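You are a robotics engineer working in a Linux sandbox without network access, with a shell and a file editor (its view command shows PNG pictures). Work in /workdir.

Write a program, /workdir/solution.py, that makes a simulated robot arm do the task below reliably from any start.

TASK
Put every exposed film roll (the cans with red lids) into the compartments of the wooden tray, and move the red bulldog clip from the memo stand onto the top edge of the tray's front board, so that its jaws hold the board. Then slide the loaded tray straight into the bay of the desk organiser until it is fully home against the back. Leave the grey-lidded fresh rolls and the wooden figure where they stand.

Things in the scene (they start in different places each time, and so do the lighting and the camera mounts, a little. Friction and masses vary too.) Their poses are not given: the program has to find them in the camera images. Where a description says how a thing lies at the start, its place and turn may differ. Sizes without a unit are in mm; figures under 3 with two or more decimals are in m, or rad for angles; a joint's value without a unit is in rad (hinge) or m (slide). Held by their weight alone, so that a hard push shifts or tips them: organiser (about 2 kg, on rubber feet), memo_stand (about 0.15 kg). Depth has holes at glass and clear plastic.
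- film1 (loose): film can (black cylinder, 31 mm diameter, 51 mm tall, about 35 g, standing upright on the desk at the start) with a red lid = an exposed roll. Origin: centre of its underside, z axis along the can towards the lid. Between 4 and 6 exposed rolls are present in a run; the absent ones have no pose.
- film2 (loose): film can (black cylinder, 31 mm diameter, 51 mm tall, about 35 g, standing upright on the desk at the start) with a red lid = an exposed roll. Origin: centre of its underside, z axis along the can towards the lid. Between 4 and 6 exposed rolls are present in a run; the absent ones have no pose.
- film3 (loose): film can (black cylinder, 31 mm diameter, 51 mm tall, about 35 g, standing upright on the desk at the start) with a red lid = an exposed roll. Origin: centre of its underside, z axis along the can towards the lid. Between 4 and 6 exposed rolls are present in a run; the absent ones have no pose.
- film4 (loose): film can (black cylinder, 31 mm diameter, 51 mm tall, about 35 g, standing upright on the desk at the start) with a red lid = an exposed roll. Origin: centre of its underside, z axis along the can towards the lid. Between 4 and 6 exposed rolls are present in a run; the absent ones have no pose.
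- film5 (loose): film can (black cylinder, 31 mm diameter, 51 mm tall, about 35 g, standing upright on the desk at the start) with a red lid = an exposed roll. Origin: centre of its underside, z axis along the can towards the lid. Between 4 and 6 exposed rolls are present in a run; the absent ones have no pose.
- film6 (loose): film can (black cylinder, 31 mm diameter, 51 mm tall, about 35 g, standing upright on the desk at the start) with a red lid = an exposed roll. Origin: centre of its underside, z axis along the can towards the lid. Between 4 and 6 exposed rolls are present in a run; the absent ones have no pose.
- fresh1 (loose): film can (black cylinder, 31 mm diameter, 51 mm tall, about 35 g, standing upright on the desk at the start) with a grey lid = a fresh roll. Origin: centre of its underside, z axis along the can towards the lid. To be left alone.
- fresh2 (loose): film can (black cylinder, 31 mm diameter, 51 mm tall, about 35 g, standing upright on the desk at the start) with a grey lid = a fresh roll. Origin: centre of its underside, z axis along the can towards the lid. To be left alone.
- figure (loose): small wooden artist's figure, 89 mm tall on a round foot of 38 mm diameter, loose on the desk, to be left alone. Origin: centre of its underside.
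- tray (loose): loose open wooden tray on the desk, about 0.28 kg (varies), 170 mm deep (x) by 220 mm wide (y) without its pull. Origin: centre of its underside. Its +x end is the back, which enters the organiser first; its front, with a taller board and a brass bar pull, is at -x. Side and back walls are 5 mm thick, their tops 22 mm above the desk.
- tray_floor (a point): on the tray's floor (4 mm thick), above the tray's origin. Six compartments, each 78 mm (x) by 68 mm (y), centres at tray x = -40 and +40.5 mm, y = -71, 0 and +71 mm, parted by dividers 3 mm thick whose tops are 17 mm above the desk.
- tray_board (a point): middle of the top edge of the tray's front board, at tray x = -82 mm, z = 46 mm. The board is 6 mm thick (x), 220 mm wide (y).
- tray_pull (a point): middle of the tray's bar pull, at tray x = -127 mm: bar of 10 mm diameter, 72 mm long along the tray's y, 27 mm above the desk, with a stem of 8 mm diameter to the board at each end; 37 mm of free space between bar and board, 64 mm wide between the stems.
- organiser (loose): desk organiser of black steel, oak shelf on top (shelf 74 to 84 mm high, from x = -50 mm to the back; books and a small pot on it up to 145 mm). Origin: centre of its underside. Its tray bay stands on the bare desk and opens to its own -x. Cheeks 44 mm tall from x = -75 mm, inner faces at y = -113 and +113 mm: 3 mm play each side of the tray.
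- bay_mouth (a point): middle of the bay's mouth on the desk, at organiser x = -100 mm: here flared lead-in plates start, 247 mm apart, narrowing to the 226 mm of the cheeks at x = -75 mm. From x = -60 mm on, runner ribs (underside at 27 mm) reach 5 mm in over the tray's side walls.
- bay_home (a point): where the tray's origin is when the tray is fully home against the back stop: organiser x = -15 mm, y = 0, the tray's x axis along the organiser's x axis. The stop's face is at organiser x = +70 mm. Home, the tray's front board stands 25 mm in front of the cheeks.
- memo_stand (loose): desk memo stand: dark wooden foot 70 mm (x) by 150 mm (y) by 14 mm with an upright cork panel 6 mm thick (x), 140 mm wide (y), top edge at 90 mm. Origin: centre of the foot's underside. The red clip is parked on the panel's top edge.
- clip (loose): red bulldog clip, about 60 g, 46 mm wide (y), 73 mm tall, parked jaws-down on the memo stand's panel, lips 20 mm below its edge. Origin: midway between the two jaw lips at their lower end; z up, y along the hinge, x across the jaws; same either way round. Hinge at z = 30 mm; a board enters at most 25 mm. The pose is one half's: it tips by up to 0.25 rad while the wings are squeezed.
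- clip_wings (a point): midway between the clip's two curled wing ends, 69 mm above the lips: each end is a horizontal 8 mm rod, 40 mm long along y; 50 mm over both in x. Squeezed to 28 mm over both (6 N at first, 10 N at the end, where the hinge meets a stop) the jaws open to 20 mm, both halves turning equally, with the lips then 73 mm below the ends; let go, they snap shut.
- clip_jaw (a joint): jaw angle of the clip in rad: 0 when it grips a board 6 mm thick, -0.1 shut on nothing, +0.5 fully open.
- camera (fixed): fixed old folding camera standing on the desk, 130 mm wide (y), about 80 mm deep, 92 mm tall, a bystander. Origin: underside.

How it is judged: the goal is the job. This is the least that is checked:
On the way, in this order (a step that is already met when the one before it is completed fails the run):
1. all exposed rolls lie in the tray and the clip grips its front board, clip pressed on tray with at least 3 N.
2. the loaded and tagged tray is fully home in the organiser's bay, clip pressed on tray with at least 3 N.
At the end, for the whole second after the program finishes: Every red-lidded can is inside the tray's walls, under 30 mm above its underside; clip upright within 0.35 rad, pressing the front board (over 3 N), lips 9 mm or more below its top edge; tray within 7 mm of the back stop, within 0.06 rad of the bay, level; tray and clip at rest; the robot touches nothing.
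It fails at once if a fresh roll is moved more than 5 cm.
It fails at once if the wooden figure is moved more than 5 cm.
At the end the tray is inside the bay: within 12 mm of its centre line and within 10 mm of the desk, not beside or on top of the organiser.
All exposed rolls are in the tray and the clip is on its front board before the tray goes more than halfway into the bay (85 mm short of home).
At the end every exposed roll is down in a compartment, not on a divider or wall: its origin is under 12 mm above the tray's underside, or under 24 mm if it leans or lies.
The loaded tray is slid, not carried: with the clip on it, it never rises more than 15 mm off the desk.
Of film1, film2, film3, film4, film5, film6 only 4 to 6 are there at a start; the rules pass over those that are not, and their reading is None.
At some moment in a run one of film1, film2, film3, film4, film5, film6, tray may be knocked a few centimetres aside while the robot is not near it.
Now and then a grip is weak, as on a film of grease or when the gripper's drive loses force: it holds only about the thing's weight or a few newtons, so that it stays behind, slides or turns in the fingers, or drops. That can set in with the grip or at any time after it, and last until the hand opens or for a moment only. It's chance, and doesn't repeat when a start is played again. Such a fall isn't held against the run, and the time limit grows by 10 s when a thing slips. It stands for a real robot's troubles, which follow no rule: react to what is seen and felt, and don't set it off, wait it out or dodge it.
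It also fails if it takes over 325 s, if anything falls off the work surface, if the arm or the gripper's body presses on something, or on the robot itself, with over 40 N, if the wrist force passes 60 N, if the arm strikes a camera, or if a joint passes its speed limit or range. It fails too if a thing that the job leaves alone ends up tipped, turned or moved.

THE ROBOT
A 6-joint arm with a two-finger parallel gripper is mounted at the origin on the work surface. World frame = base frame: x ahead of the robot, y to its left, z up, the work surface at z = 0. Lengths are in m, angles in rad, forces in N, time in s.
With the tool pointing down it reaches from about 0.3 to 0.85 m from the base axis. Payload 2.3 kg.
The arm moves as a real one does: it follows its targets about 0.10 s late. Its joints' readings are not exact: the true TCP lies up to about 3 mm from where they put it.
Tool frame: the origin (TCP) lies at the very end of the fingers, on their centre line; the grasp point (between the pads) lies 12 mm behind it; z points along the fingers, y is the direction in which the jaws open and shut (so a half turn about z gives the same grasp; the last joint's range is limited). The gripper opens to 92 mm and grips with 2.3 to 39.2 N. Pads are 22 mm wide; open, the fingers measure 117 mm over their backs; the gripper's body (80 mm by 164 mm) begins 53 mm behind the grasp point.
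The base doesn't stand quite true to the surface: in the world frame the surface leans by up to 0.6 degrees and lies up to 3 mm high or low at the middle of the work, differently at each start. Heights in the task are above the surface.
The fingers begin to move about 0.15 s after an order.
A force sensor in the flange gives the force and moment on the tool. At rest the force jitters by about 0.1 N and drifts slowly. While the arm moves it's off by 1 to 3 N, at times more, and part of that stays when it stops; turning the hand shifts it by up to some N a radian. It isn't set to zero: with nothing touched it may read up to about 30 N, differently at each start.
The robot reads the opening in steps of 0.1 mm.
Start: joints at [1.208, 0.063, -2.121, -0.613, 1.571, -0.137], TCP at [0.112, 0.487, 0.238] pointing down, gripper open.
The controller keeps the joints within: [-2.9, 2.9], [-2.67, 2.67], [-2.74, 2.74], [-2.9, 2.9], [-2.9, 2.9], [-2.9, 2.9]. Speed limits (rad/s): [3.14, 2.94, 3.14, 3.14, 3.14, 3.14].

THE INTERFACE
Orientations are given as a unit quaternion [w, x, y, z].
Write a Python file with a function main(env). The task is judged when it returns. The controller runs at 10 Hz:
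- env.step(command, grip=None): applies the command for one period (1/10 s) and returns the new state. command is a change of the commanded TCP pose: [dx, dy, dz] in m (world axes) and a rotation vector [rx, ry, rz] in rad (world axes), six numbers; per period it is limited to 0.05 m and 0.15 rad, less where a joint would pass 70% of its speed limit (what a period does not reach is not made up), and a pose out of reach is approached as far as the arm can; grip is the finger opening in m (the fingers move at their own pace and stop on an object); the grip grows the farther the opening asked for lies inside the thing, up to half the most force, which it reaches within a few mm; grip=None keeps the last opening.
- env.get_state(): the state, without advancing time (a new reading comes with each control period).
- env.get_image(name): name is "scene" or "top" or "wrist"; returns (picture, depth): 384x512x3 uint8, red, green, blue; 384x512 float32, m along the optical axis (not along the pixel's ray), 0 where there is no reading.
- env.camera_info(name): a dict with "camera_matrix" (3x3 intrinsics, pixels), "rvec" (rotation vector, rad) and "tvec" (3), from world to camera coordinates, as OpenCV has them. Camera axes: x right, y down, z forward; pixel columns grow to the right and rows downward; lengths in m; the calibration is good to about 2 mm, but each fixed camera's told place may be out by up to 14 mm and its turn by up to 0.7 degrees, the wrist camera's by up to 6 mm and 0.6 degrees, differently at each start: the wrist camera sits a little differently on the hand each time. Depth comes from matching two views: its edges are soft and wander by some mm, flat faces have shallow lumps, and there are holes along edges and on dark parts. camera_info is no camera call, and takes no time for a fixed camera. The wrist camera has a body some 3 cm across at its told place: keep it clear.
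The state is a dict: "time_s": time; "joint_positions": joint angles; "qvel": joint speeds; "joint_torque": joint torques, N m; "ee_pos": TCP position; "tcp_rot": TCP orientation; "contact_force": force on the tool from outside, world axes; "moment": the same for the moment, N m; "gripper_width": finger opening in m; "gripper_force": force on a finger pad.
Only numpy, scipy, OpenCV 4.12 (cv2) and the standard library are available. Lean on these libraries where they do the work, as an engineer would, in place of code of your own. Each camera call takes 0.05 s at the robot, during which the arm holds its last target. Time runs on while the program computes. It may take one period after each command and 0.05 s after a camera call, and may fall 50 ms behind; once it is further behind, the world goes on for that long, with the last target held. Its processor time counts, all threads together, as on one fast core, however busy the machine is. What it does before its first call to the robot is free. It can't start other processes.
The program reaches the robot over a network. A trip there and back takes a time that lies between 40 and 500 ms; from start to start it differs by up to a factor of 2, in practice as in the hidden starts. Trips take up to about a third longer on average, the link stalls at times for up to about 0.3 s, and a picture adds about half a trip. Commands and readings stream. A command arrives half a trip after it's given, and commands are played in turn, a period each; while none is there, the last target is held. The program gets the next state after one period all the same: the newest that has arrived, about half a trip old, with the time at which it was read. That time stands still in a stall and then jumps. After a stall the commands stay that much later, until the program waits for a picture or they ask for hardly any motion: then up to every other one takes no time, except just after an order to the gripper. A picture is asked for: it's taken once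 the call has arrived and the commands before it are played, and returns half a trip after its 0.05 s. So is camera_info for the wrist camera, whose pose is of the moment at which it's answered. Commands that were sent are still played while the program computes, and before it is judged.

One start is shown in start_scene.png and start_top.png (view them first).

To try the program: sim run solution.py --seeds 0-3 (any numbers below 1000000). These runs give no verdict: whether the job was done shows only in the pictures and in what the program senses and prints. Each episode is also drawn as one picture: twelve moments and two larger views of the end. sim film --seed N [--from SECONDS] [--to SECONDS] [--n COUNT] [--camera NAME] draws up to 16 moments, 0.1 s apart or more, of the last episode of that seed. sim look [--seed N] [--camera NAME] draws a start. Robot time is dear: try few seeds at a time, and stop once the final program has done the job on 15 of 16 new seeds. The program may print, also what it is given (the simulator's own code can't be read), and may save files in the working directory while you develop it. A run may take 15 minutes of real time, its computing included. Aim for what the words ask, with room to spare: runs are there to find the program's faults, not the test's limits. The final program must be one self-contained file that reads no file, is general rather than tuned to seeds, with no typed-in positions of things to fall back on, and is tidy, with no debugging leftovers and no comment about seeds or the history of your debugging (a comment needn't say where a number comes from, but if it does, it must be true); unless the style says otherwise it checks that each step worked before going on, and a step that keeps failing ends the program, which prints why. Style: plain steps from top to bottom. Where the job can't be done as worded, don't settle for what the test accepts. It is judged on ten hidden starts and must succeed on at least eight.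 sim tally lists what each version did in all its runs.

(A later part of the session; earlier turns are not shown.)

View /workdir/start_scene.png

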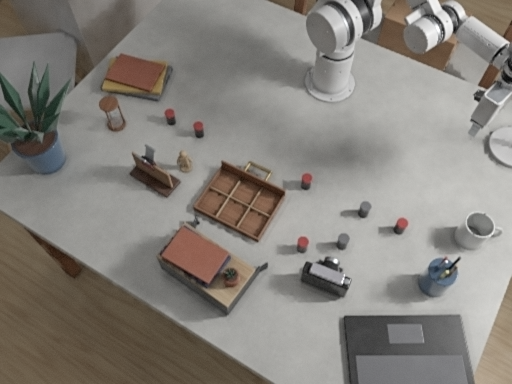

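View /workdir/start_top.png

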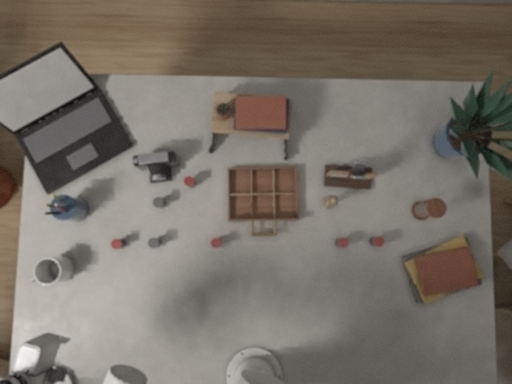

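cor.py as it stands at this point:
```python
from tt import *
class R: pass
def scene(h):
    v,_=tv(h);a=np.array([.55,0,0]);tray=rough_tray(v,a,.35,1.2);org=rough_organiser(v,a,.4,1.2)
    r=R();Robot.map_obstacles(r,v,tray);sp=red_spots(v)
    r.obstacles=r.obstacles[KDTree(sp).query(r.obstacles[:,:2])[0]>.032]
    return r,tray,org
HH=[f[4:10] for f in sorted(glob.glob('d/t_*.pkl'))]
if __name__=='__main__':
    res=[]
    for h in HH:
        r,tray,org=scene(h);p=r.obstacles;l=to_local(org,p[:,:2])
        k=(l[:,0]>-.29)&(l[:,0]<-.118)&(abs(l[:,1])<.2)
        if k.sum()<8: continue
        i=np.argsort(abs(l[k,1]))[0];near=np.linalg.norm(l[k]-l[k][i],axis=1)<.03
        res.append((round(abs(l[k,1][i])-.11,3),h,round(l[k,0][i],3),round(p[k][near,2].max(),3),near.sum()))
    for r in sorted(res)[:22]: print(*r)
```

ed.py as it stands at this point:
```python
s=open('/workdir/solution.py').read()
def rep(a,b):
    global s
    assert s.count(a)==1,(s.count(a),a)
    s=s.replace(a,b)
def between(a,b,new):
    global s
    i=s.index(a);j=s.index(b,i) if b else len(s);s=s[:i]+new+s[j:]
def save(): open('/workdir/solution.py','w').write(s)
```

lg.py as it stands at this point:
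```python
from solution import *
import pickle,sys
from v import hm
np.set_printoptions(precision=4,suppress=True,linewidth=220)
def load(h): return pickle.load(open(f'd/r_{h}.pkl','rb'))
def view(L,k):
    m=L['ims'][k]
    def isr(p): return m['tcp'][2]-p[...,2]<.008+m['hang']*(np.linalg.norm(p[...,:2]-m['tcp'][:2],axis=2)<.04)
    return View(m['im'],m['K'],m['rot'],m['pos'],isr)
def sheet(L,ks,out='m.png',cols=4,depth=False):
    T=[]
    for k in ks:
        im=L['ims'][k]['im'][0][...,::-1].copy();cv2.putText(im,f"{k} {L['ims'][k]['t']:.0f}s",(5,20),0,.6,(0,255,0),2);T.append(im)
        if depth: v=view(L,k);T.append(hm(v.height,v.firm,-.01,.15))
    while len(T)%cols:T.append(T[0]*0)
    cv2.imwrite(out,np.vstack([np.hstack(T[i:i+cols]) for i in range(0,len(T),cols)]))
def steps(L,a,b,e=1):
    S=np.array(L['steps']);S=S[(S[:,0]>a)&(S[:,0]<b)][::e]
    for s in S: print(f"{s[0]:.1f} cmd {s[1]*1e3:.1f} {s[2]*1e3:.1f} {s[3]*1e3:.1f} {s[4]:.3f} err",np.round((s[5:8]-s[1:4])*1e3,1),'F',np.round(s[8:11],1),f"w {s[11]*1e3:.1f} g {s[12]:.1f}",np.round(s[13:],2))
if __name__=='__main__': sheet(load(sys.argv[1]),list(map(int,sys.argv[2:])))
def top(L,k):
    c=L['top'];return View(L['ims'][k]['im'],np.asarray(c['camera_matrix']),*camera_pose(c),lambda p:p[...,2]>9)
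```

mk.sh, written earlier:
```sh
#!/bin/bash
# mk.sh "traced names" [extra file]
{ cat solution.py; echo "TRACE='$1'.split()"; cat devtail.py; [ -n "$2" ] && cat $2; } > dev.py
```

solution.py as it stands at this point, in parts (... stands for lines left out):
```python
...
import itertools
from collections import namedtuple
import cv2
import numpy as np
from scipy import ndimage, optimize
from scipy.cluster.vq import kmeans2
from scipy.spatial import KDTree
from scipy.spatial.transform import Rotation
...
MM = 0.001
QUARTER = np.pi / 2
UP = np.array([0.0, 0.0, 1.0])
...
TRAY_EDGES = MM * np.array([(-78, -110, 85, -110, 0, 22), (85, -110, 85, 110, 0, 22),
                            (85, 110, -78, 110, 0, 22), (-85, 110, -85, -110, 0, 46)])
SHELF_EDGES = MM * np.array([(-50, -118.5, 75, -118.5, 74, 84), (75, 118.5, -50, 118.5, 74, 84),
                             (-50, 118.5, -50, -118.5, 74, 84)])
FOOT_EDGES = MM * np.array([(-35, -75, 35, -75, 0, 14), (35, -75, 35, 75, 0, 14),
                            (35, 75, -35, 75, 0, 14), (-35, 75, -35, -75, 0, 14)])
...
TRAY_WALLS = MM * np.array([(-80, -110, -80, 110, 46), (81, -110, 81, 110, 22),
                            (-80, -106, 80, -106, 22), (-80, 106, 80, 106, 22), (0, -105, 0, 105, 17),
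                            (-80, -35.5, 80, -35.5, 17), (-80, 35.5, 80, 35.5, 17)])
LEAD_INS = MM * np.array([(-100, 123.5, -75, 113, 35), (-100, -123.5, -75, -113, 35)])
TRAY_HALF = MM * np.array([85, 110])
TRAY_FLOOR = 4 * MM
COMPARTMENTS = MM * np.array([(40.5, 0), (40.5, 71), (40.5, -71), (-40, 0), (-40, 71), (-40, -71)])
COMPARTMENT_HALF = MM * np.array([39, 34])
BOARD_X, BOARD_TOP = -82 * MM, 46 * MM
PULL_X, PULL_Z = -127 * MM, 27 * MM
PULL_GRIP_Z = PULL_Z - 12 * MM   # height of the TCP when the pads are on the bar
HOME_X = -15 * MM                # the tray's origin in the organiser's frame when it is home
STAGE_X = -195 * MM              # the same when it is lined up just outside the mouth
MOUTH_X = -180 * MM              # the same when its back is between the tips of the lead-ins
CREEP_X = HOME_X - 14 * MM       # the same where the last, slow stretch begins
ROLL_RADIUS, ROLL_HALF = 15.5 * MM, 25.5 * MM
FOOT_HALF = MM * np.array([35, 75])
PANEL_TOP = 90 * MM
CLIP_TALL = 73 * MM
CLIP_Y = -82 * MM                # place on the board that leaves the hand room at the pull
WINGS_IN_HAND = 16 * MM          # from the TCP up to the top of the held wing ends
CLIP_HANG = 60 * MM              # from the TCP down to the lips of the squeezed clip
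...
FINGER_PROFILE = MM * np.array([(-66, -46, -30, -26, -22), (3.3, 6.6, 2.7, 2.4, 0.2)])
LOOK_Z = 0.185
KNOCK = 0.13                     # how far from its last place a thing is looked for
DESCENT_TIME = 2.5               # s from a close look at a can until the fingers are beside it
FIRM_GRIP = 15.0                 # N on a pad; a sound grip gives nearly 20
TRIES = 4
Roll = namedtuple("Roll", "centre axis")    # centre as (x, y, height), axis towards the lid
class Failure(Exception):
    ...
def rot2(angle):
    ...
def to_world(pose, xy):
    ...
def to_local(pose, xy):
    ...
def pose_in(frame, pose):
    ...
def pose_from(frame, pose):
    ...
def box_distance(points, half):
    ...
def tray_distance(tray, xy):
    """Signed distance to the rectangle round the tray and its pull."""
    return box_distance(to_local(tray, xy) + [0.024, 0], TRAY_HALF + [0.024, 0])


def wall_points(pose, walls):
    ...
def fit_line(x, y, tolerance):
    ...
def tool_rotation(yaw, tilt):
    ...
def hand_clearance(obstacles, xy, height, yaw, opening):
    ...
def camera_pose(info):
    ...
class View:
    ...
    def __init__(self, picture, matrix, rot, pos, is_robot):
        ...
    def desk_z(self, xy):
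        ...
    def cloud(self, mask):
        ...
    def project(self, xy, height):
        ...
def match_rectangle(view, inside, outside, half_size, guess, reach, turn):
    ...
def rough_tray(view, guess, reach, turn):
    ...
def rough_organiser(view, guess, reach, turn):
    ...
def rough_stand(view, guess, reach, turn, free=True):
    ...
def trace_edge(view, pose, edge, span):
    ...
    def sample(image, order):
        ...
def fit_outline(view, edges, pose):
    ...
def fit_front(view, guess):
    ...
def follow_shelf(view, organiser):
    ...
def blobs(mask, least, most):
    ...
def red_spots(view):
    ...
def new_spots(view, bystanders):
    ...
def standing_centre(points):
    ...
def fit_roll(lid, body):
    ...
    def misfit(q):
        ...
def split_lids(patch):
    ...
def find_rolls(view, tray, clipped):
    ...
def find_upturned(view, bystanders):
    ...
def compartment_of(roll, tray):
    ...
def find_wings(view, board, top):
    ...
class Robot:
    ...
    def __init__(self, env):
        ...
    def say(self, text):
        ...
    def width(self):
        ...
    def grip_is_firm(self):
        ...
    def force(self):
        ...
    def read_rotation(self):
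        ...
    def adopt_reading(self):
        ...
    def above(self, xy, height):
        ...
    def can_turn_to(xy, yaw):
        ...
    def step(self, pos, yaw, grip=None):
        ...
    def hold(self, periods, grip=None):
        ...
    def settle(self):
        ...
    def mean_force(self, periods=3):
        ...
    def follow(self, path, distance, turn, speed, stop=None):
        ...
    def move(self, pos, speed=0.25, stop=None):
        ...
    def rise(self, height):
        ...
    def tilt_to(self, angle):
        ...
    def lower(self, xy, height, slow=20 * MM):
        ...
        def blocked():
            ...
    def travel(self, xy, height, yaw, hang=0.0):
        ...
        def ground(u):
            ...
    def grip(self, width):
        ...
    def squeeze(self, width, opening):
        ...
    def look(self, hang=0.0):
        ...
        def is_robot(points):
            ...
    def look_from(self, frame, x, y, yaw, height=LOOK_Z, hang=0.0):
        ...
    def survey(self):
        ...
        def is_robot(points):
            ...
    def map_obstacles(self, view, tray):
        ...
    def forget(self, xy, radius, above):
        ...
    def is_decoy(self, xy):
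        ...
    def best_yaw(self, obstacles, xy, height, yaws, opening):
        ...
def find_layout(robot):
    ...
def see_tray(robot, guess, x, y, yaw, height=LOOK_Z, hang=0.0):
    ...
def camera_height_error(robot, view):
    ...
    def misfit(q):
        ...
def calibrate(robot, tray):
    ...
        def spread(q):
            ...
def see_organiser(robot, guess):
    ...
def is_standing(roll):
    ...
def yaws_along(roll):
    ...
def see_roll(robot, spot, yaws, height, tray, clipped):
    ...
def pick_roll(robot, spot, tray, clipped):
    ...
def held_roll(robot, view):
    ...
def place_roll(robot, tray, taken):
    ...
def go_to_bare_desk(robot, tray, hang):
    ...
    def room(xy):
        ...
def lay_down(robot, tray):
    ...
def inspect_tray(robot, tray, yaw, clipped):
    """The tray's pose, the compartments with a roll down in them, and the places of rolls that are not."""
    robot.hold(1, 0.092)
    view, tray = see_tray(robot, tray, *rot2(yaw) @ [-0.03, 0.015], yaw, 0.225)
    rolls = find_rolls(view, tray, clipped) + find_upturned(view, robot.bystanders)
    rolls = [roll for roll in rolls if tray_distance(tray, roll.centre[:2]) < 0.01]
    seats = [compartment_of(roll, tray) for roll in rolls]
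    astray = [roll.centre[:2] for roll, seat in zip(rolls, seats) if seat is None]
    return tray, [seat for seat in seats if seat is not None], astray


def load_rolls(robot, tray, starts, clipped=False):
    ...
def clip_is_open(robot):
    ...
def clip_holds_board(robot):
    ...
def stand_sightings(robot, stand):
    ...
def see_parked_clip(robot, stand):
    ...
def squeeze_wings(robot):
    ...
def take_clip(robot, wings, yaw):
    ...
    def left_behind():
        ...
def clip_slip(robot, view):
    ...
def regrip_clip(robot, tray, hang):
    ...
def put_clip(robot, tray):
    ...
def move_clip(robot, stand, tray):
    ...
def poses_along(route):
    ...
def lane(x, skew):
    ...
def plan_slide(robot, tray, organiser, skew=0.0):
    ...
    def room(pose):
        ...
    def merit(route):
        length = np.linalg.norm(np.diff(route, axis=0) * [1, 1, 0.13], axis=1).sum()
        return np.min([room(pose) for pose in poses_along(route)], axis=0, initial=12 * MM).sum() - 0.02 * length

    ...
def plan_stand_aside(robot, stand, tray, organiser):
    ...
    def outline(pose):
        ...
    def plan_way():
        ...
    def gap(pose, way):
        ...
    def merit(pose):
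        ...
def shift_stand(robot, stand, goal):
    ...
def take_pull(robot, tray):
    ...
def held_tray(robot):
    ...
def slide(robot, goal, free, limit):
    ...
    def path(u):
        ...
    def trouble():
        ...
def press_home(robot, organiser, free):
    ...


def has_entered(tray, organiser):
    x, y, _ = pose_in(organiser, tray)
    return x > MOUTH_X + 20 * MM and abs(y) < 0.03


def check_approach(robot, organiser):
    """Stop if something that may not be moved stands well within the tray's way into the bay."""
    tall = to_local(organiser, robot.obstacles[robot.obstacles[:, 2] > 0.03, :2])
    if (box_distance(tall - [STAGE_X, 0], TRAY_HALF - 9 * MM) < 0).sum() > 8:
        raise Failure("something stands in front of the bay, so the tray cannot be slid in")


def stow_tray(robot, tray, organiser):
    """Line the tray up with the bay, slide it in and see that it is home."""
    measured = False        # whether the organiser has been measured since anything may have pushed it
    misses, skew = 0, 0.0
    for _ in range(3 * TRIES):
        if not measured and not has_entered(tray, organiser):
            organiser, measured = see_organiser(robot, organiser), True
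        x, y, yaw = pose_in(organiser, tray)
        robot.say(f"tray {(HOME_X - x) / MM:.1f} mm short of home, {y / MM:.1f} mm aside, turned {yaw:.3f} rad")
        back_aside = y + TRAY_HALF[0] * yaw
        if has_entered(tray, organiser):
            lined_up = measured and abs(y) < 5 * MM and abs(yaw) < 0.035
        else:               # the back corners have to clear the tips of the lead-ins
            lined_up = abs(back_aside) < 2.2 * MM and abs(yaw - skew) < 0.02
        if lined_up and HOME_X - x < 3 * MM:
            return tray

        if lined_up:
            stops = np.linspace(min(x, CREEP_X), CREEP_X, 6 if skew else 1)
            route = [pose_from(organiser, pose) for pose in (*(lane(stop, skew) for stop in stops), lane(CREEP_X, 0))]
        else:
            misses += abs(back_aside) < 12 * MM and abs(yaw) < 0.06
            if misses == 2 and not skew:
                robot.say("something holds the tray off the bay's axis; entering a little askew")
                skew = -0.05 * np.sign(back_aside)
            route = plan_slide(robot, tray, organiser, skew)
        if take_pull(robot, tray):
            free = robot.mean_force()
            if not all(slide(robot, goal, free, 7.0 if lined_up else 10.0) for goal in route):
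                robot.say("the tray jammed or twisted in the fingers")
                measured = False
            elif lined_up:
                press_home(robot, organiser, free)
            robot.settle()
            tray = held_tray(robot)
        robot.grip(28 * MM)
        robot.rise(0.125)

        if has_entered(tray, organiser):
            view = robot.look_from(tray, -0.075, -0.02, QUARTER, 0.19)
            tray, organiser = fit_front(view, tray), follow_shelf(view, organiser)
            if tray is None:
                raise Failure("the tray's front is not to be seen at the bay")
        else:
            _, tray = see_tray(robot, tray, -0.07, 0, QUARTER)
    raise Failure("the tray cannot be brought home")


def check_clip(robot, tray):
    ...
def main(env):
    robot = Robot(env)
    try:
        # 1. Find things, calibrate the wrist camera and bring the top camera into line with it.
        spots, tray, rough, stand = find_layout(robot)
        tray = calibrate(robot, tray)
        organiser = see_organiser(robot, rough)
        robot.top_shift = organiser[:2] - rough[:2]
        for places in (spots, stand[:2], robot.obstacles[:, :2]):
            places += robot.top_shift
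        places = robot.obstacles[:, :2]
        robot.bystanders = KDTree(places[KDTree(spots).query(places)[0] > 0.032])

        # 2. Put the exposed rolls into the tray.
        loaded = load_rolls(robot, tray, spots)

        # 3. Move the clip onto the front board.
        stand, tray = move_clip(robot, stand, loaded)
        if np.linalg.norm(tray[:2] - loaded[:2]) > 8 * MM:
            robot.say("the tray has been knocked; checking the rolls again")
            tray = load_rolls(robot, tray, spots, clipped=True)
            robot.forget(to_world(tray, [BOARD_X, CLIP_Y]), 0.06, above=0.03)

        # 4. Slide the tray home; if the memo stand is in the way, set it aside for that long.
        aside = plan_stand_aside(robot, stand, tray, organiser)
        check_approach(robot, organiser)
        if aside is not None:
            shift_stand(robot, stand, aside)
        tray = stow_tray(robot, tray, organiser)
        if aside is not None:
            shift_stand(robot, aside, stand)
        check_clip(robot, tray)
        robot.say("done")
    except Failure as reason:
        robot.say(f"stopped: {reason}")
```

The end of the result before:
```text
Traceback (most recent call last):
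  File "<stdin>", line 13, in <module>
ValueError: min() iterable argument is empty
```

```bash
cd /workdir && ls pics | tail -5; ls pics | grep -c "_6[0-3][0-9]"; python3 - <<'E'
from cor import *
import time,os
order=[f[4:10] for f in sorted(glob.glob('d/t_*.pkl'),key=os.path.getmtime)][-41:-1]
for h in HH:
    v,im=tv(h);r,tray,org=scene(h);a=np.array([.55,0,0])
    free=(tray_distance(tray,v.xy)>.01)&(box_distance(to_local(org,v.xy),[.1,.14])>0)
    st=rough_stand(v,a,.5,QUARTER,free);t=time.process_time()
    aside=plan_stand_aside(r,st,tray,org);t=time.process_time()-t
    try: check_approach(r,org);b=''
    except Failure: b='BLOCKED'
    route=plan_slide(r,tray,org);room=min(box_distance(to_local(p,r.obstacles[:,:2]),TRAY_HALF).min() for p in poses_along([tray,*route[:2]]))
    if aside is not None or b or room<.004:
        print(h,600+order.index(h) if h in order else '',b,None if aside is None else (aside-st).round(3),round(t,2),'room',round(room,3),[pose_in(org,p) for p in (tray,*route[:2])])
E
```

```text
part_96_503.png
part_97_503.png
part_98_503.png
part_99_503.png
part_9_10.png
0
1c72fd 638  None 0.33 room 0.003 [array([-0.213, -0.033, -0.3  ]), array([-0.213, -0.033, -0.3  ]), array([-0.215, -0.   ,  0.   ])]
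398b11 634  [-0.023 -0.055  0.   ] 0.67 room 0.024 [array([-0.221,  0.06 , -0.05 ]), array([-0.221,  0.06 , -0.05 ]), array([-0.215,  0.   ,  0.   ])]
3be4c1  BLOCKED None 0.42 room -0.068 [array([-0.224, -0.14 , -0.1  ]), array([-0.224, -0.14 , -0.1  ]), array([-0.215,  0.   ,  0.   ])]
59e2ff 616  [0.031 0.074 0.   ] 0.59 room -0.002 [array([-0.038, -0.263,  0.15 ]), array([-0.195, -0.263,  0.   ]), array([-0.195, -0.   ,  0.   ])]
73f4b5  BLOCKED None 0.34 room -0.017 [array([-0.211, -0.095,  0.1  ]), array([-0.211, -0.095,  0.1  ]), array([-0.215, -0.   ,  0.   ])]
f4ce60   None 0.41 room -0.003 [array([-0.208, -0.07 , -0.1  ]), array([-0.208, -0.07 , -0.1  ]), array([-0.215, -0.   ,  0.   ])]
```

```bash
cd /workdir && python3 - <<'E'
from ed import *
rep('''        return np.min([room(pose) for pose in poses_along(route)], axis=0, initial=12 * MM).sum() - 0.02 * length
''','''        rooms = np.minimum([room(pose) for pose in poses_along(route)], 12 * MM)
        return (rooms.min(axis=0) + rooms.mean(axis=0)).sum() - 0.02 * length
''')
save()
E
./mk.sh "see_organiser plan_stand_aside"; sim run dev.py --seeds 505,616,634; sim tally | tail -2
```

```text
seed 505: ran (211.94 s, 3.47 s of it while the program computed)
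  peaks (forces smoothed over 0.04 s; joint_speed as a share of its limit): {'wrist_N': 27.78, 'joint_speed': 0.46}
  printed:
       0.0 s  6 exposed rolls on the desk
          . see_organiser 7 16.2 [0.7648 0.0406 0.103 ]
      38.6 s  the tray is not where it was; looking again
      91.1 s  the grip is weak; taking a new one
     108.3 s  6 rolls down in the tray, 0 to fetch
     130.1 s  the clip's lips are 16 mm below the board's edge
          . plan_stand_aside 26 129.9 None
          . see_organiser 28 138.5 [0.7648 0.0404 0.1039]
     138.7 s  tray 228.1 mm short of home, -54.1 mm aside, turned -0.121 rad
     150.2 s  tray 199.9 mm short of home, -1.9 mm aside, turned -0.016 rad
     158.9 s  tray 199.2 mm short of home, -1.9 mm aside, turned -0.014 rad
     158.9 s  something holds the tray off the bay's axis; entering a little askew
     168.3 s  tray 178.9 mm short of home, -4.9 mm aside, turned 0.045 rad
     189.9 s  tray 5.2 mm short of home, 1.3 mm aside, turned 0.000 rad
     208.8 s  tray -0.1 mm short of home, -1.1 mm aside, turned -0.000 rad
     210.5 s  done
    log f4ce60
seed 616: ran (237.63 s, 3.54 s of it while the program computed)
  peaks (forces smoothed over 0.04 s; joint_speed as a share of its limit): {'wrist_N': 29.09, 'joint_speed': 0.48}
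  printed:
       0.0 s  6 exposed rolls on the desk
          . see_organiser 7 17.1 [ 0.6999  0.1319 -0.0331]
      45.4 s  the roll is not where it was; looking again
     117.7 s  6 rolls down in the tray, 1 to fetch
     123.8 s  that roll is upside down; laying it on its side
     139.1 s  6 rolls down in the tray, 0 to fetch
     157.4 s  the clip's lips are 17 mm below the board's edge
          . plan_stand_aside 29 157.2 [ 0.5583  0.3555 -0.2808]
     160.6 s  the memo stand is 79.7 mm from where it should be
     170.0 s  the memo stand is 1.2 mm from where it should be
          . see_organiser 33 178.0 [ 0.6999  0.1323 -0.0334]
     178.2 s  tray 25.1 mm short of home, -260.3 mm aside, turned 0.164 rad
     200.9 s  tray 201.1 mm short of home, -0.0 mm aside, turned 0.003 rad
     223.4 s  tray -0.5 mm short of home, 2.1 mm aside, turned 0.001 rad
     225.1 s  the memo stand is 80.1 mm from where it should be
     234.3 s  the memo stand is 1.5 mm from where it should be
     236.2 s  done
    log 59e2ff
seed 634: ran (190.03 s, 3.42 s of it while the program computed)
  peaks (forces smoothed over 0.04 s; joint_speed as a share of its limit): {'wrist_N': 30.01, 'joint_speed': 0.47}
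  printed:
       0.0 s  6 exposed rolls on the desk
          . see_organiser 7 16.6 [ 0.7802 -0.0346  0.0552]
     107.3 s  6 rolls down in the tray, 0 to fetch
     123.0 s  the clip's lips are 17 mm below the board's edge
          . plan_stand_aside 25 122.8 [ 0.5282 -0.2588  0.0032]
     125.0 s  the memo stand is 58.6 mm from where it should be
     133.8 s  the memo stand is 0.2 mm from where it should be
          . see_organiser 29 142.0 [ 0.7803 -0.0346  0.0546]
     142.2 s  tray 202.5 mm short of home, 61.7 mm aside, turned -0.007 rad
     153.5 s  tray 200.0 mm short of home, 0.3 mm aside, turned -0.003 rad
     176.3 s  tray 0.2 mm short of home, -0.5 mm aside, turned -0.004 rad
     178.2 s  the memo stand is 59.1 mm from where it should be
     186.7 s  the memo stand is 1.4 mm from where it should be
     188.6 s  done
    log 398b11
seed 505 drawn, picture: /workdir/pics/film_140_505.png
seed 616 drawn, picture: /workdir/pics/film_140_616.png
seed 634 drawn, picture: /workdir/pics/film_140_634.png
3 run
version 27, dev.py: 3 runs, on seeds 505,616,634; peak wrist force 30 N, highest fall 1 mm, largest shift of a thing to be left alone 322 mm
The program as it stands hasn't run.
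```

```bash
cd /workdir && python3 - <<'E'
from lg import *
L=load('59e2ff')
ks=[k for k,m in enumerate(L['ims']) if k==0 or 105<m['t']<141]
print(ks)
for k in ks:
    if L['ims'][k]['name']=='top': print(k,np.round(red_spots(top(L,k)),3).tolist())
    else: print(k,L['ims'][k]['tcp'])
sheet(L,ks,cols=3)
E
```

View /workdir/m.png

```text
[0, 21, 22, 23, 24, 25]
0 [[0.634, 0.316], [0.558, 0.386], [0.5, -0.315], [0.462, -0.223], [0.429, 0.256], [0.315, 0.327]]
21 [[0.706, -0.202], [0.697, -0.133], [0.688, -0.063], [0.626, -0.211], [0.618, -0.142], [0.61, -0.069]]
22 [ 0.6409 -0.1588  0.2263]
23 [ 0.531  -0.2467  0.1857]
24 [[0.705, -0.2], [0.698, -0.134], [0.69, -0.065], [0.625, -0.211], [0.618, -0.142], [0.61, -0.071]]
25 [ 0.62   -0.1155  0.2258]
```

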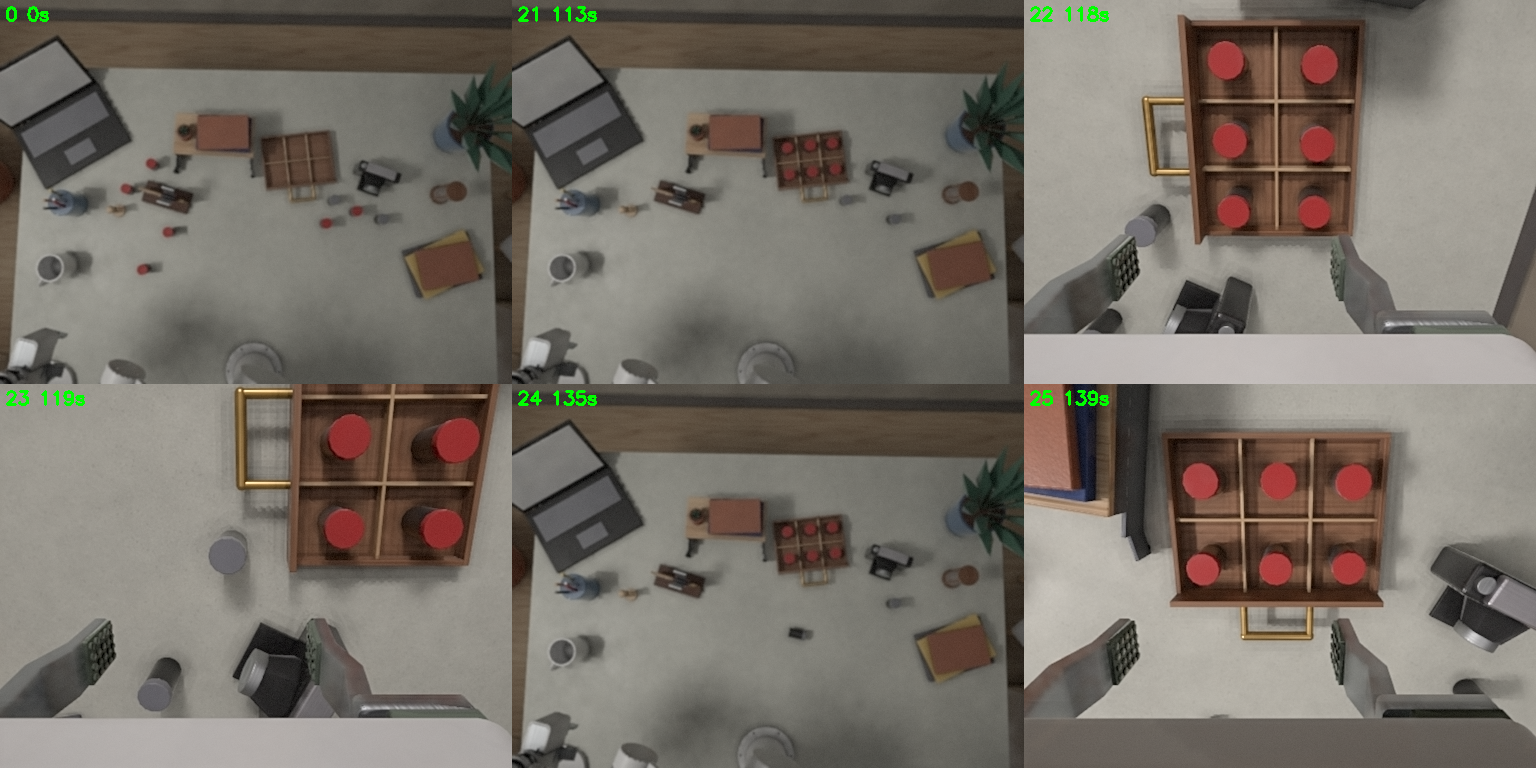

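```bash
cd /workdir && python3 - <<'E'
from ed import *
rep('''    """Signed distance to the rectangle round the tray and its pull."""
    return box_distance(to_local(tray, xy) + [0.024, 0], TRAY_HALF + [0.024, 0])
''','''    """Signed distance to the tray and its pull."""
    local = to_local(tray, xy)
    return np.minimum(box_distance(local, TRAY_HALF), box_distance(local + [108 * MM, 0], [24 * MM, 36 * MM]))
''')
rep('''    rolls = find_rolls(view, tray, clipped) + find_upturned(view, robot.bystanders)
    rolls = [roll for roll in rolls if tray_distance(tray, roll.centre[:2]) < 0.01]
''','''    rolls = [roll for roll in find_rolls(view, tray, clipped) if tray_distance(tray, roll.centre[:2]) < 0.02]
    rolls += [roll for roll in find_upturned(view, robot.bystanders)
              if box_distance(to_local(tray, roll.centre[:2]), TRAY_HALF) < 0]
''')
between('def check_approach(robot, organiser):','def stow_tray(','''def check_way(robot, tray, organiser):
    """Stop if something that may not be moved stands well within the tray's way to the bay."""
    tall = robot.obstacles[robot.obstacles[:, 2] > 0.03, :2]
    for pose in poses_along([tray, *plan_slide(robot, tray, organiser)[:2]]):
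        if (box_distance(to_local(pose, tall), TRAY_HALF) < -9 * MM).sum() > 5:
            raise Failure("something that may not be moved blocks the tray's way into the bay")


''')
rep("check_approach(robot, organiser)","check_way(robot, tray, organiser)")
save()
E
grep -n "tray_distance" solution.py
cat > chk.py <<'E'
from cor import *
import time,os
for h in HH:
    v,im=tv(h);r,tray,org=scene(h);a=np.array([.55,0,0])
    free=(tray_distance(tray,v.xy)>.01)&(box_distance(to_local(org,v.xy),[.1,.14])>0)
    st=rough_stand(v,a,.5,QUARTER,free)
    # every can-high non-red thing off the tray must be a bystander
    m=v.valid&(abs(v.height-.05)<.006)&v.firm&(abs(v.chroma)<.06)&(np.linalg.norm(v.xy,axis=2)<.85)&(v.xy[...,0]>.25)
    far=max([KDTree(r.obstacles[:,:2]).query(np.median(v.xy[b],axis=0))[0] for b in blobs(m,12,200)],default=0)
    t=time.process_time();aside=plan_stand_aside(r,st,tray,org)
    try: check_way(r,tray,org);b=''
    except Failure: b='BLOCKED'
    t=time.process_time()-t
    route=plan_slide(r,tray,org);room=min(box_distance(to_local(p,r.obstacles[:,:2]),TRAY_HALF).min() for p in poses_along([tray,*route[:2]]))
    if aside is not None or b or room<.005 or far>.006:
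        print(h,b,'far',round(far,3),None if aside is None else (aside-st).round(3),round(t,2),'room',round(room,3),[pose_in(org,p) for p in (tray,*route[:2])])
E
python3 chk.py
```

```text
97:def tray_distance(tray, xy):
626:        off_tray = (tray_distance(tray, view.xy) > 12 * MM) | (view.height > 0.075)
655:    free = tray_distance(tray, view.xy) > 0.01
852:        return min(nearest, tray_distance(tray, xy) + 0.03, 0.15) - 0.05 * np.linalg.norm(xy - tray[:2])
875:    rolls = [roll for roll in find_rolls(view, tray, clipped) if tray_distance(tray, roll.centre[:2]) < 0.02]
1c72fd  far 0.003 None 0.78 room 0.003 [array([-0.213, -0.033, -0.3  ]), array([-0.213, -0.033, -0.3  ]), array([-0.215, -0.   ,  0.   ])]
398b11  far 0.002 [-0.023 -0.055  0.   ] 1.23 room 0.024 [array([-0.221,  0.06 , -0.05 ]), array([-0.221,  0.06 , -0.05 ]), array([-0.215,  0.   ,  0.   ])]
3be4c1 BLOCKED far 0.003 None 0.7 room -0.068 [array([-0.224, -0.14 , -0.1  ]), array([-0.314, -0.14 ,  0.   ]), array([-0.215,  0.   ,  0.   ])]
59e2ff  far 0.002 [0.031 0.074 0.   ] 0.59 room -0.012 [array([-0.038, -0.263,  0.15 ]), array([-0.285, -0.131,  0.075]), array([-0.215,  0.   ,  0.   ])]
73f4b5 BLOCKED far 0.001 None 0.88 room -0.017 [array([-0.211, -0.095,  0.1  ]), array([-0.211, -0.095,  0.1  ]), array([-0.215, -0.   ,  0.   ])]
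f4ce60  far 0.002 None 0.7 room -0.003 [array([-0.208, -0.07 , -0.1  ]), array([-0.208, -0.07 , -0.1  ]), array([-0.215, -0.   ,  0.   ])]
```

```bash
cd /workdir && python3 - <<'E'
from cor import *
import time
h='59e2ff';v,im=tv(h);r,tray,org=scene(h)
org=np.array([0.6999,0.1323,-0.0334]);sh=org[:2]-[.71,.121];r.obstacles[:,:2]+=sh
tray=pose_from(org,[-.040,-.2603,.164])
st=np.array([0.5583-.031,0.3555-.074,-0.2808]);r.obstacles=r.obstacles[box_distance(to_local(st,r.obstacles[:,:2]),FOOT_HALF)>.015]
pts=to_local(org,np.vstack([r.obstacles,wall_points(org,LEAD_INS)[::3]])[:,:2]);start=pose_in(org,tray)
pts=pts[np.linalg.norm(pts-[-.2,-.13],axis=1)<.4];pts=np.unique(np.round(pts/.004),axis=0)*.004
def rooms(route): return np.array([box_distance(to_local(p,pts),TRAY_HALF).min() for p in np.vstack([np.linspace(a,b,12)[1:] for a,b in zip(route,route[1:])])])
for n in (1,2,3):
    t=time.time()
    f=lambda q:-(lambda R:np.minimum(R,.012).min()+.3*np.minimum(R,.012).mean())(rooms([start,*q.reshape(-1,3),[-.215,0,0]]))
    res=optimize.differential_evolution(f,[(-.32,0),(-.32,0.02),(-.9,.9)]*n,seed=0,maxiter=60,popsize=10,polish=False)
    print(n,res.x,rooms([start,*res.x.reshape(-1,3),[-.215,0,0]]).min(),time.time()-t)
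E
```

```text
1 [-0.291 -0.189 -0.9  ] 0.0046245848578033155 3.240726947784424
2 [-0.291 -0.189 -0.897 -0.215  0.013  0.813] 0.004618866308663552 18.04154920578003
3 [-0.291 -0.189 -0.898 -0.276 -0.153  0.191 -0.307 -0.082  0.09 ] 0.004628706028664012 24.51154375076294
```

```bash
cd /workdir && python3 - <<'E'
from ed import *
rep('''    tall = robot.obstacles[robot.obstacles[:, 2] > 0.03, :2]
    for pose''','''    tall = robot.obstacles[robot.obstacles[:, 2] > 0.02, :2]
    tall = tall[tray_distance(tray, tall) > 0]
    for pose''')
rep("TRAY_HALF) < -9 * MM).sum() > 5:","TRAY_HALF) < -8 * MM).sum() > 1:")
save()
E
python3 chk.py | cut -c1-90; sed -n '/^def poses_along/,$p' solution.py; python3 -m pyflakes solution.py; awk 'length>120{print FNR": "length}' solution.py
```

```text
1c72fd  far 0.003 None 0.52 room 0.003 [array([-0.213, -0.033, -0.3  ]), array([-0.213, -0
398b11  far 0.002 [-0.023 -0.055  0.   ] 1.01 room 0.024 [array([-0.221,  0.06 , -0.05 ]),
3be4c1 BLOCKED far 0.003 None 0.75 room -0.068 [array([-0.224, -0.14 , -0.1  ]), array([-0
59e2ff BLOCKED far 0.002 [0.031 0.074 0.   ] 0.97 room -0.012 [array([-0.038, -0.263,  0.1
73f4b5 BLOCKED far 0.001 None 0.76 room -0.017 [array([-0.211, -0.095,  0.1  ]), array([-0
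f4ce60  far 0.002 None 0.86 room -0.003 [array([-0.208, -0.07 , -0.1  ]), array([-0.208, -
def poses_along(route):
    return np.vstack([np.linspace(a, b, 7)[1:] for a, b in zip(route, route[1:])])


def lane(x, skew):
    """The tray's pose on its way in: its back on the bay's axis, as skew as the mouth allows."""
    limit = 2.5 * MM / max(x - MOUTH_X, MM)
    yaw = np.clip(skew, -limit, limit)
    return np.array([x, -TRAY_HALF[0] * yaw, yaw])


def plan_slide(robot, tray, organiser, skew=0.0):
    """Tray poses leading to just outside the bay's mouth, as clear of other things as may be."""
    obstacles = np.vstack([robot.obstacles, wall_points(organiser, LEAD_INS)[::3]])
    points = np.c_[to_local(organiser, obstacles[:, :2]), obstacles[:, 2]]
    start = pose_in(organiser, tray)
    points = points[np.linalg.norm(points[:, :2] - [STAGE_X - 0.06, start[1] / 2], axis=1) < 0.33]
    behind = points[(points[:, 0] < STAGE_X) & (points[:, 2] > 12 * MM)]

    def room(pose):
        """The tray's and the hand's distance from other things."""
        return (box_distance(to_local(pose, points[:, :2]), TRAY_HALF).min(initial=1.0),
                hand_clearance(behind, to_world(pose, [PULL_X, 0]), PULL_GRIP_Z, pose[2] + QUARTER, 28 * MM))

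    def merit(route):
        length = np.linalg.norm(np.diff(route, axis=0) * [1, 1, 0.13], axis=1).sum()
        rooms = np.minimum([room(pose) for pose in poses_along(route)], 12 * MM)
        return (rooms.min(axis=0) + rooms.mean(axis=0)).sum() - 0.02 * length

    routes = []
    for back, short, shifted, turned in itertools.product((0, 0.025, 0.05, 0.09), (0, 0.02),
                                                          (0, 0.5, 1), (0, 0.5, 1)):
        via = [min(start[0], STAGE_X) - back, start[1] * (1 - shifted), start[2] * (1 - turned)]
        routes.append(np.array([start, via, lane(STAGE_X - short, skew)]))
    _, via, stage = max(routes, key=merit)
    # The grip has some play; a dying wiggle about the pull brings the tray to the middle of it.
    wiggle = [pose_from(pose_from(stage, [PULL_X, 0, turn]), [-PULL_X, 0, 0]) for turn in (0.026, -0.018, 0.01, 0)]
    return [pose_from(organiser, pose) for pose in (via, stage, *wiggle)]


def plan_stand_aside(robot, stand, tray, organiser):
    """Where to set the memo stand if it is in the tray's way, else None; the obstacles follow suit."""
    def outline(pose):
        return wall_points(pose, FOOT_EDGES)[::3] + PANEL_TOP * UP

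    def plan_way():
        return poses_along([tray, *plan_slide(robot, tray, organiser)[:2], organiser])

    def gap(pose, way):
        points = outline(pose)[:, :2]
        return min(box_distance(to_local(passing, points), TRAY_HALF).min() for passing in way)

    others = robot.obstacles[box_distance(to_local(stand, robot.obstacles[:, :2]), FOOT_HALF) > 15 * MM]
    robot.obstacles = np.vstack([others, outline(stand)])
    if gap(stand, plan_way()) > 2 * MM:
        return None
    robot.obstacles = others
    way = plan_way()
    around = np.vstack([others, wall_points(tray, TRAY_WALLS), wall_points(organiser, LEAD_INS)])[:, :2]
    around = around[np.linalg.norm(around - stand[:2], axis=1) < 0.22]

    def merit(pose):
        room = min(box_distance(to_local(p, around), FOOT_HALF).min(initial=1.0) for p in poses_along([stand, pose]))
        return min(gap(pose, way), 15 * MM) + min(room, 8 * MM) - 0.02 * np.linalg.norm(pose - stand)

    aside = max((stand + np.r_[rot2(k * np.pi / 8) @ [distance, 0], 0]
                 for k in range(16) for distance in (0.02, 0.04, 0.06, 0.08, 0.11)), key=merit)
    robot.obstacles = np.vstack([others, outline(aside)])
    return aside


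def shift_stand(robot, stand, goal):
    """Take the memo stand by its panel and set it at another pose, carrying it just clear of the desk."""
    height = PANEL_TOP - 25 * MM
    for _ in range(TRIES):
        _, stand, yaw = next(stand_sightings(robot, stand))
        robot.say(f"the memo stand is {np.linalg.norm((goal - stand)[:2]) / MM:.1f} mm from where it should be")
        if np.all(np.abs(goal - stand) < [1.5 * MM, 1.5 * MM, 0.015]):
            return
        robot.hold(1, 30 * MM)
        robot.travel(stand[:2], 0.125, yaw)
        if robot.lower(stand[:2], height, 30 * MM) and robot.squeeze(0.0, 30 * MM):
            change = goal - stand
            robot.follow(lambda u: np.r_[robot.above(stand[:2] + u * change[:2], height + 4 * MM * np.sin(np.pi * u)),
                                         yaw + u * change[2]], np.linalg.norm(change[:2]), abs(change[2]), 0.05)
            robot.settle()
            stand = goal
        robot.grip(30 * MM)
        robot.rise(0.15)
    raise Failure("the memo stand cannot be set where it should be")


def take_pull(robot, tray):
    """Grasp the middle of the tray's bar pull, one finger on each side of the bar."""
    xy = to_world(tray, [PULL_X, 0])
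    robot.hold(1, 28 * MM)
    robot.travel(xy, 0.125, tray[2] + QUARTER)
    if robot.lower(xy, PULL_GRIP_Z, 25 * MM) and robot.squeeze(0.0, 28 * MM) and robot.width < 13 * MM:
        return True
    robot.say("missed the pull")
    return False


def held_tray(robot):
    return pose_from(np.r_[robot.pos[:2], robot.yaw - QUARTER], [-PULL_X, 0, 0])


def slide(robot, goal, free, limit):
    """Slide the held tray to a pose; False if it takes over `limit` newtons or twists in the fingers."""
    start, loads = held_tray(robot), [0.0]

    def path(u):
        pose = start + u * (goal - start)
        return np.r_[robot.above(to_world(pose, [PULL_X, 0]), PULL_GRIP_Z), pose[2] + QUARTER]

    def trouble():
        loads.append(np.linalg.norm((robot.force - free)[:2]))
        return min(loads[-2:]) > limit or not 7 * MM < robot.width < 12 * MM

    return robot.follow(path, np.linalg.norm((goal - start) * [1, 1, 0.13]), 0, 0.045, trouble)


def press_home(robot, organiser, free):
    """Creep the last stretch until the back is felt.

    The organiser's low rear feet stand 6 mm into the bay's corners. Bearing down on the pull
    tips the tray's back edge up, under the runner ribs, far enough to pass over them.
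    """
    robot.settle()
    for _ in range(40):
        robot.step(robot.pos - 0.2 * MM * UP, robot.yaw)
        if free[2] - robot.force[2] > 21:
            break
    robot.hold(5)
    ahead = np.r_[rot2(organiser[2])[:, 0], 0]
    start, sliding = robot.state["ee_pos"], [free[1] - robot.force[1]]
    while pose_in(organiser, held_tray(robot))[0] < HOME_X + 1 * MM:
        robot.step(robot.pos + 0.25 * MM * ahead, robot.yaw)
        push = free[1] - robot.force[1]
        if (robot.state["ee_pos"] - start) @ ahead < 2 * MM:
            sliding.append(push)
        elif push > np.mean(sliding[-6:]) + 3.5:
            break


def has_entered(tray, organiser):
    x, y, _ = pose_in(organiser, tray)
    return x > MOUTH_X + 20 * MM and abs(y) < 0.03


def check_way(robot, tray, organiser):
    """Stop if something that may not be moved stands well within the tray's way to the bay."""
    tall = robot.obstacles[robot.obstacles[:, 2] > 0.02, :2]
    tall = tall[tray_distance(tray, tall) > 0]
    for pose in poses_along([tray, *plan_slide(robot, tray, organiser)[:2]]):
        if (box_distance(to_local(pose, tall), TRAY_HALF) < -8 * MM).sum() > 1:
            raise Failure("something that may not be moved blocks the tray's way into the bay")


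def stow_tray(robot, tray, organiser):
    """Line the tray up with the bay, slide it in and see that it is home."""
    measured = False        # whether the organiser has been measured since anything may have pushed it
    misses, skew = 0, 0.0
    for _ in range(3 * TRIES):
        if not measured and not has_entered(tray, organiser):
            organiser, measured = see_organiser(robot, organiser), True
        x, y, yaw = pose_in(organiser, tray)
        robot.say(f"tray {(HOME_X - x) / MM:.1f} mm short of home, {y / MM:.1f} mm aside, turned {yaw:.3f} rad")
        back_aside = y + TRAY_HALF[0] * yaw
        if has_entered(tray, organiser):
            lined_up = measured and abs(y) < 5 * MM and abs(yaw) < 0.035
        else:               # the back corners have to clear the tips of the lead-ins
            lined_up = abs(back_aside) < 2.2 * MM and abs(yaw - skew) < 0.02
        if lined_up and HOME_X - x < 3 * MM:
            return tray

        if lined_up:
            stops = np.linspace(min(x, CREEP_X), CREEP_X, 6 if skew else 1)
            route = [pose_from(organiser, pose) for pose in (*(lane(stop, skew) for stop in stops), lane(CREEP_X, 0))]
        else:
            misses += abs(back_aside) < 12 * MM and abs(yaw) < 0.06
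            if misses == 2 and not skew:
                robot.say("something holds the tray off the bay's axis; entering a little askew")
                skew = -0.05 * np.sign(back_aside)
            route = plan_slide(robot, tray, organiser, skew)
        if take_pull(robot, tray):
            free = robot.mean_force()
            if not all(slide(robot, goal, free, 7.0 if lined_up else 10.0) for goal in route):
                robot.say("the tray jammed or twisted in the fingers")
                measured = False
            elif lined_up:
                press_home(robot, organiser, free)
            robot.settle()
            tray = held_tray(robot)
        robot.grip(28 * MM)
        robot.rise(0.125)

        if has_entered(tray, organiser):
            view = robot.look_from(tray, -0.075, -0.02, QUARTER, 0.19)
            tray, organiser = fit_front(view, tray), follow_shelf(view, organiser)
            if tray is None:
                raise Failure("the tray's front is not to be seen at the bay")
        else:
            _, tray = see_tray(robot, tray, -0.07, 0, QUARTER)
    raise Failure("the tray cannot be brought home")


def check_clip(robot, tray):
    """See that the clip still sits deep on the board of the stowed tray."""
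    robot.grip(0.07)
    view = robot.look_from(tray, -0.09, CLIP_Y + 0.026, QUARTER, 0.19)
    wings = find_wings(view, pose_from(tray, [BOARD_X, 0, 0]), BOARD_TOP)
    if wings is None or BOARD_TOP + CLIP_TALL - wings[2] < 10 * MM:
        raise Failure("the clip is no longer seated on the board")


def main(env):
    robot = Robot(env)
    try:
        # 1. Find things, calibrate the wrist camera and bring the top camera into line with it.
        spots, tray, rough, stand = find_layout(robot)
        tray = calibrate(robot, tray)
        organiser = see_organiser(robot, rough)
        robot.top_shift = organiser[:2] - rough[:2]
        for places in (spots, stand[:2], robot.obstacles[:, :2]):
            places += robot.top_shift
        places = robot.obstacles[:, :2]
        robot.bystanders = KDTree(places[KDTree(spots).query(places)[0] > 0.032])

        # 2. Put the exposed rolls into the tray.
        loaded = load_rolls(robot, tray, spots)

        # 3. Move the clip onto the front board.
        stand, tray = move_clip(robot, stand, loaded)
        if np.linalg.norm(tray[:2] - loaded[:2]) > 8 * MM:
            robot.say("the tray has been knocked; checking the rolls again")
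            tray = load_rolls(robot, tray, spots, clipped=True)
            robot.forget(to_world(tray, [BOARD_X, CLIP_Y]), 0.06, above=0.03)

        # 4. Slide the tray home; if the memo stand is in the way, set it aside for that long.
        aside = plan_stand_aside(robot, stand, tray, organiser)
        check_way(robot, tray, organiser)
        if aside is not None:
            shift_stand(robot, stand, aside)
        tray = stow_tray(robot, tray, organiser)
        if aside is not None:
            shift_stand(robot, aside, stand)
        check_clip(robot, tray)
        robot.say("done")
    except Failure as reason:
        robot.say(f"stopped: {reason}")
```

```bash
cd /workdir && python3 - <<'E'
from ed import *
rep('''            route = [pose_from(organiser, pose) for pose in (*(lane(stop, skew) for stop in stops), lane(CREEP_X, 0))]
''','''            route = [pose_from(organiser, lane(stop, skew)) for stop in stops]
            route.append(pose_from(organiser, lane(CREEP_X, 0.0)))
''')
rep("[BOARD_X, CLIP_Y]), 0.06, above=0.03)","[BOARD_X, CLIP_Y]), 0.05, above=0.0)")
rep('''            change = goal - stand
            robot.follow(lambda u: np.r_[robot.above(stand[:2] + u * change[:2], height + 4 * MM * np.sin(np.pi * u)),
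                                         yaw + u * change[2]], np.linalg.norm(change[:2]), abs(change[2]), 0.05)
''','''            shift, turn = goal[:2] - stand[:2], goal[2] - stand[2]

            def path(u):
                lifted = height + 4 * MM * np.sin(np.pi * u)
                return np.r_[robot.above(stand[:2] + u * shift, lifted), yaw + u * turn]

            robot.follow(path, np.linalg.norm(shift), abs(turn), 0.05)
''')
rep('''        room = min(box_distance(to_local(p, around), FOOT_HALF).min(initial=1.0) for p in poses_along([stand, pose]))
''','''        room = min(box_distance(to_local(passing, around), FOOT_HALF).min(initial=1.0)
                   for passing in poses_along([stand, pose]))
''')
rep('''    wiggle = [pose_from(pose_from(stage, [PULL_X, 0, turn]), [-PULL_X, 0, 0]) for turn in (0.026, -0.018, 0.01, 0)]
''','''    wiggle = [pose_from(pose_from(stage, [PULL_X, 0, turn]), [-PULL_X, 0, 0])
              for turn in (0.026, -0.018, 0.01, 0)]
''')
save()
E
cat > x8.py <<'E'
_mc=move_clip
def move_clip(r,s,t):
    s,t=_mc(r,s,t);return s,t+0
_lr=load_rolls
def load_rolls(r,t,st,clipped=False):
    t=_lr(r,t,st,clipped);return t if clipped else t+[.009,0,0]
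E
./mk.sh "" x8.py; sim run dev.py --seeds 634 | grep -v drawn; sim tally | tail -2
```

```text
seed 634: ran (197.61 s, 4.18 s of it while the program computed)
  peaks (forces smoothed over 0.04 s; joint_speed as a share of its limit): {'wrist_N': 30.65, 'joint_speed': 0.46}
  printed:
       0.0 s  6 exposed rolls on the desk
     106.9 s  6 rolls down in the tray, 0 to fetch
     122.7 s  the clip's lips are 17 mm below the board's edge
     122.7 s  the tray has been knocked; checking the rolls again
     130.3 s  6 rolls down in the tray, 0 to fetch
     132.6 s  the memo stand is 61.1 mm from where it should be
     141.2 s  the memo stand is 1.3 mm from where it should be
     149.7 s  tray 202.7 mm short of home, 62.2 mm aside, turned -0.007 rad
     160.8 s  tray 200.1 mm short of home, -0.1 mm aside, turned -0.002 rad
     183.7 s  tray 0.2 mm short of home, -0.4 mm aside, turned -0.003 rad
     185.6 s  the memo stand is 61.3 mm from where it should be
     194.3 s  the memo stand is 0.5 mm from where it should be
     196.2 s  done
    log 398b11
1 run
version 28, dev.py: 1 runs, on seeds 634; peak wrist force 31 N, highest fall 0 mm, largest shift of a thing to be left alone 1 mm
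The program as it stands hasn't run.
```

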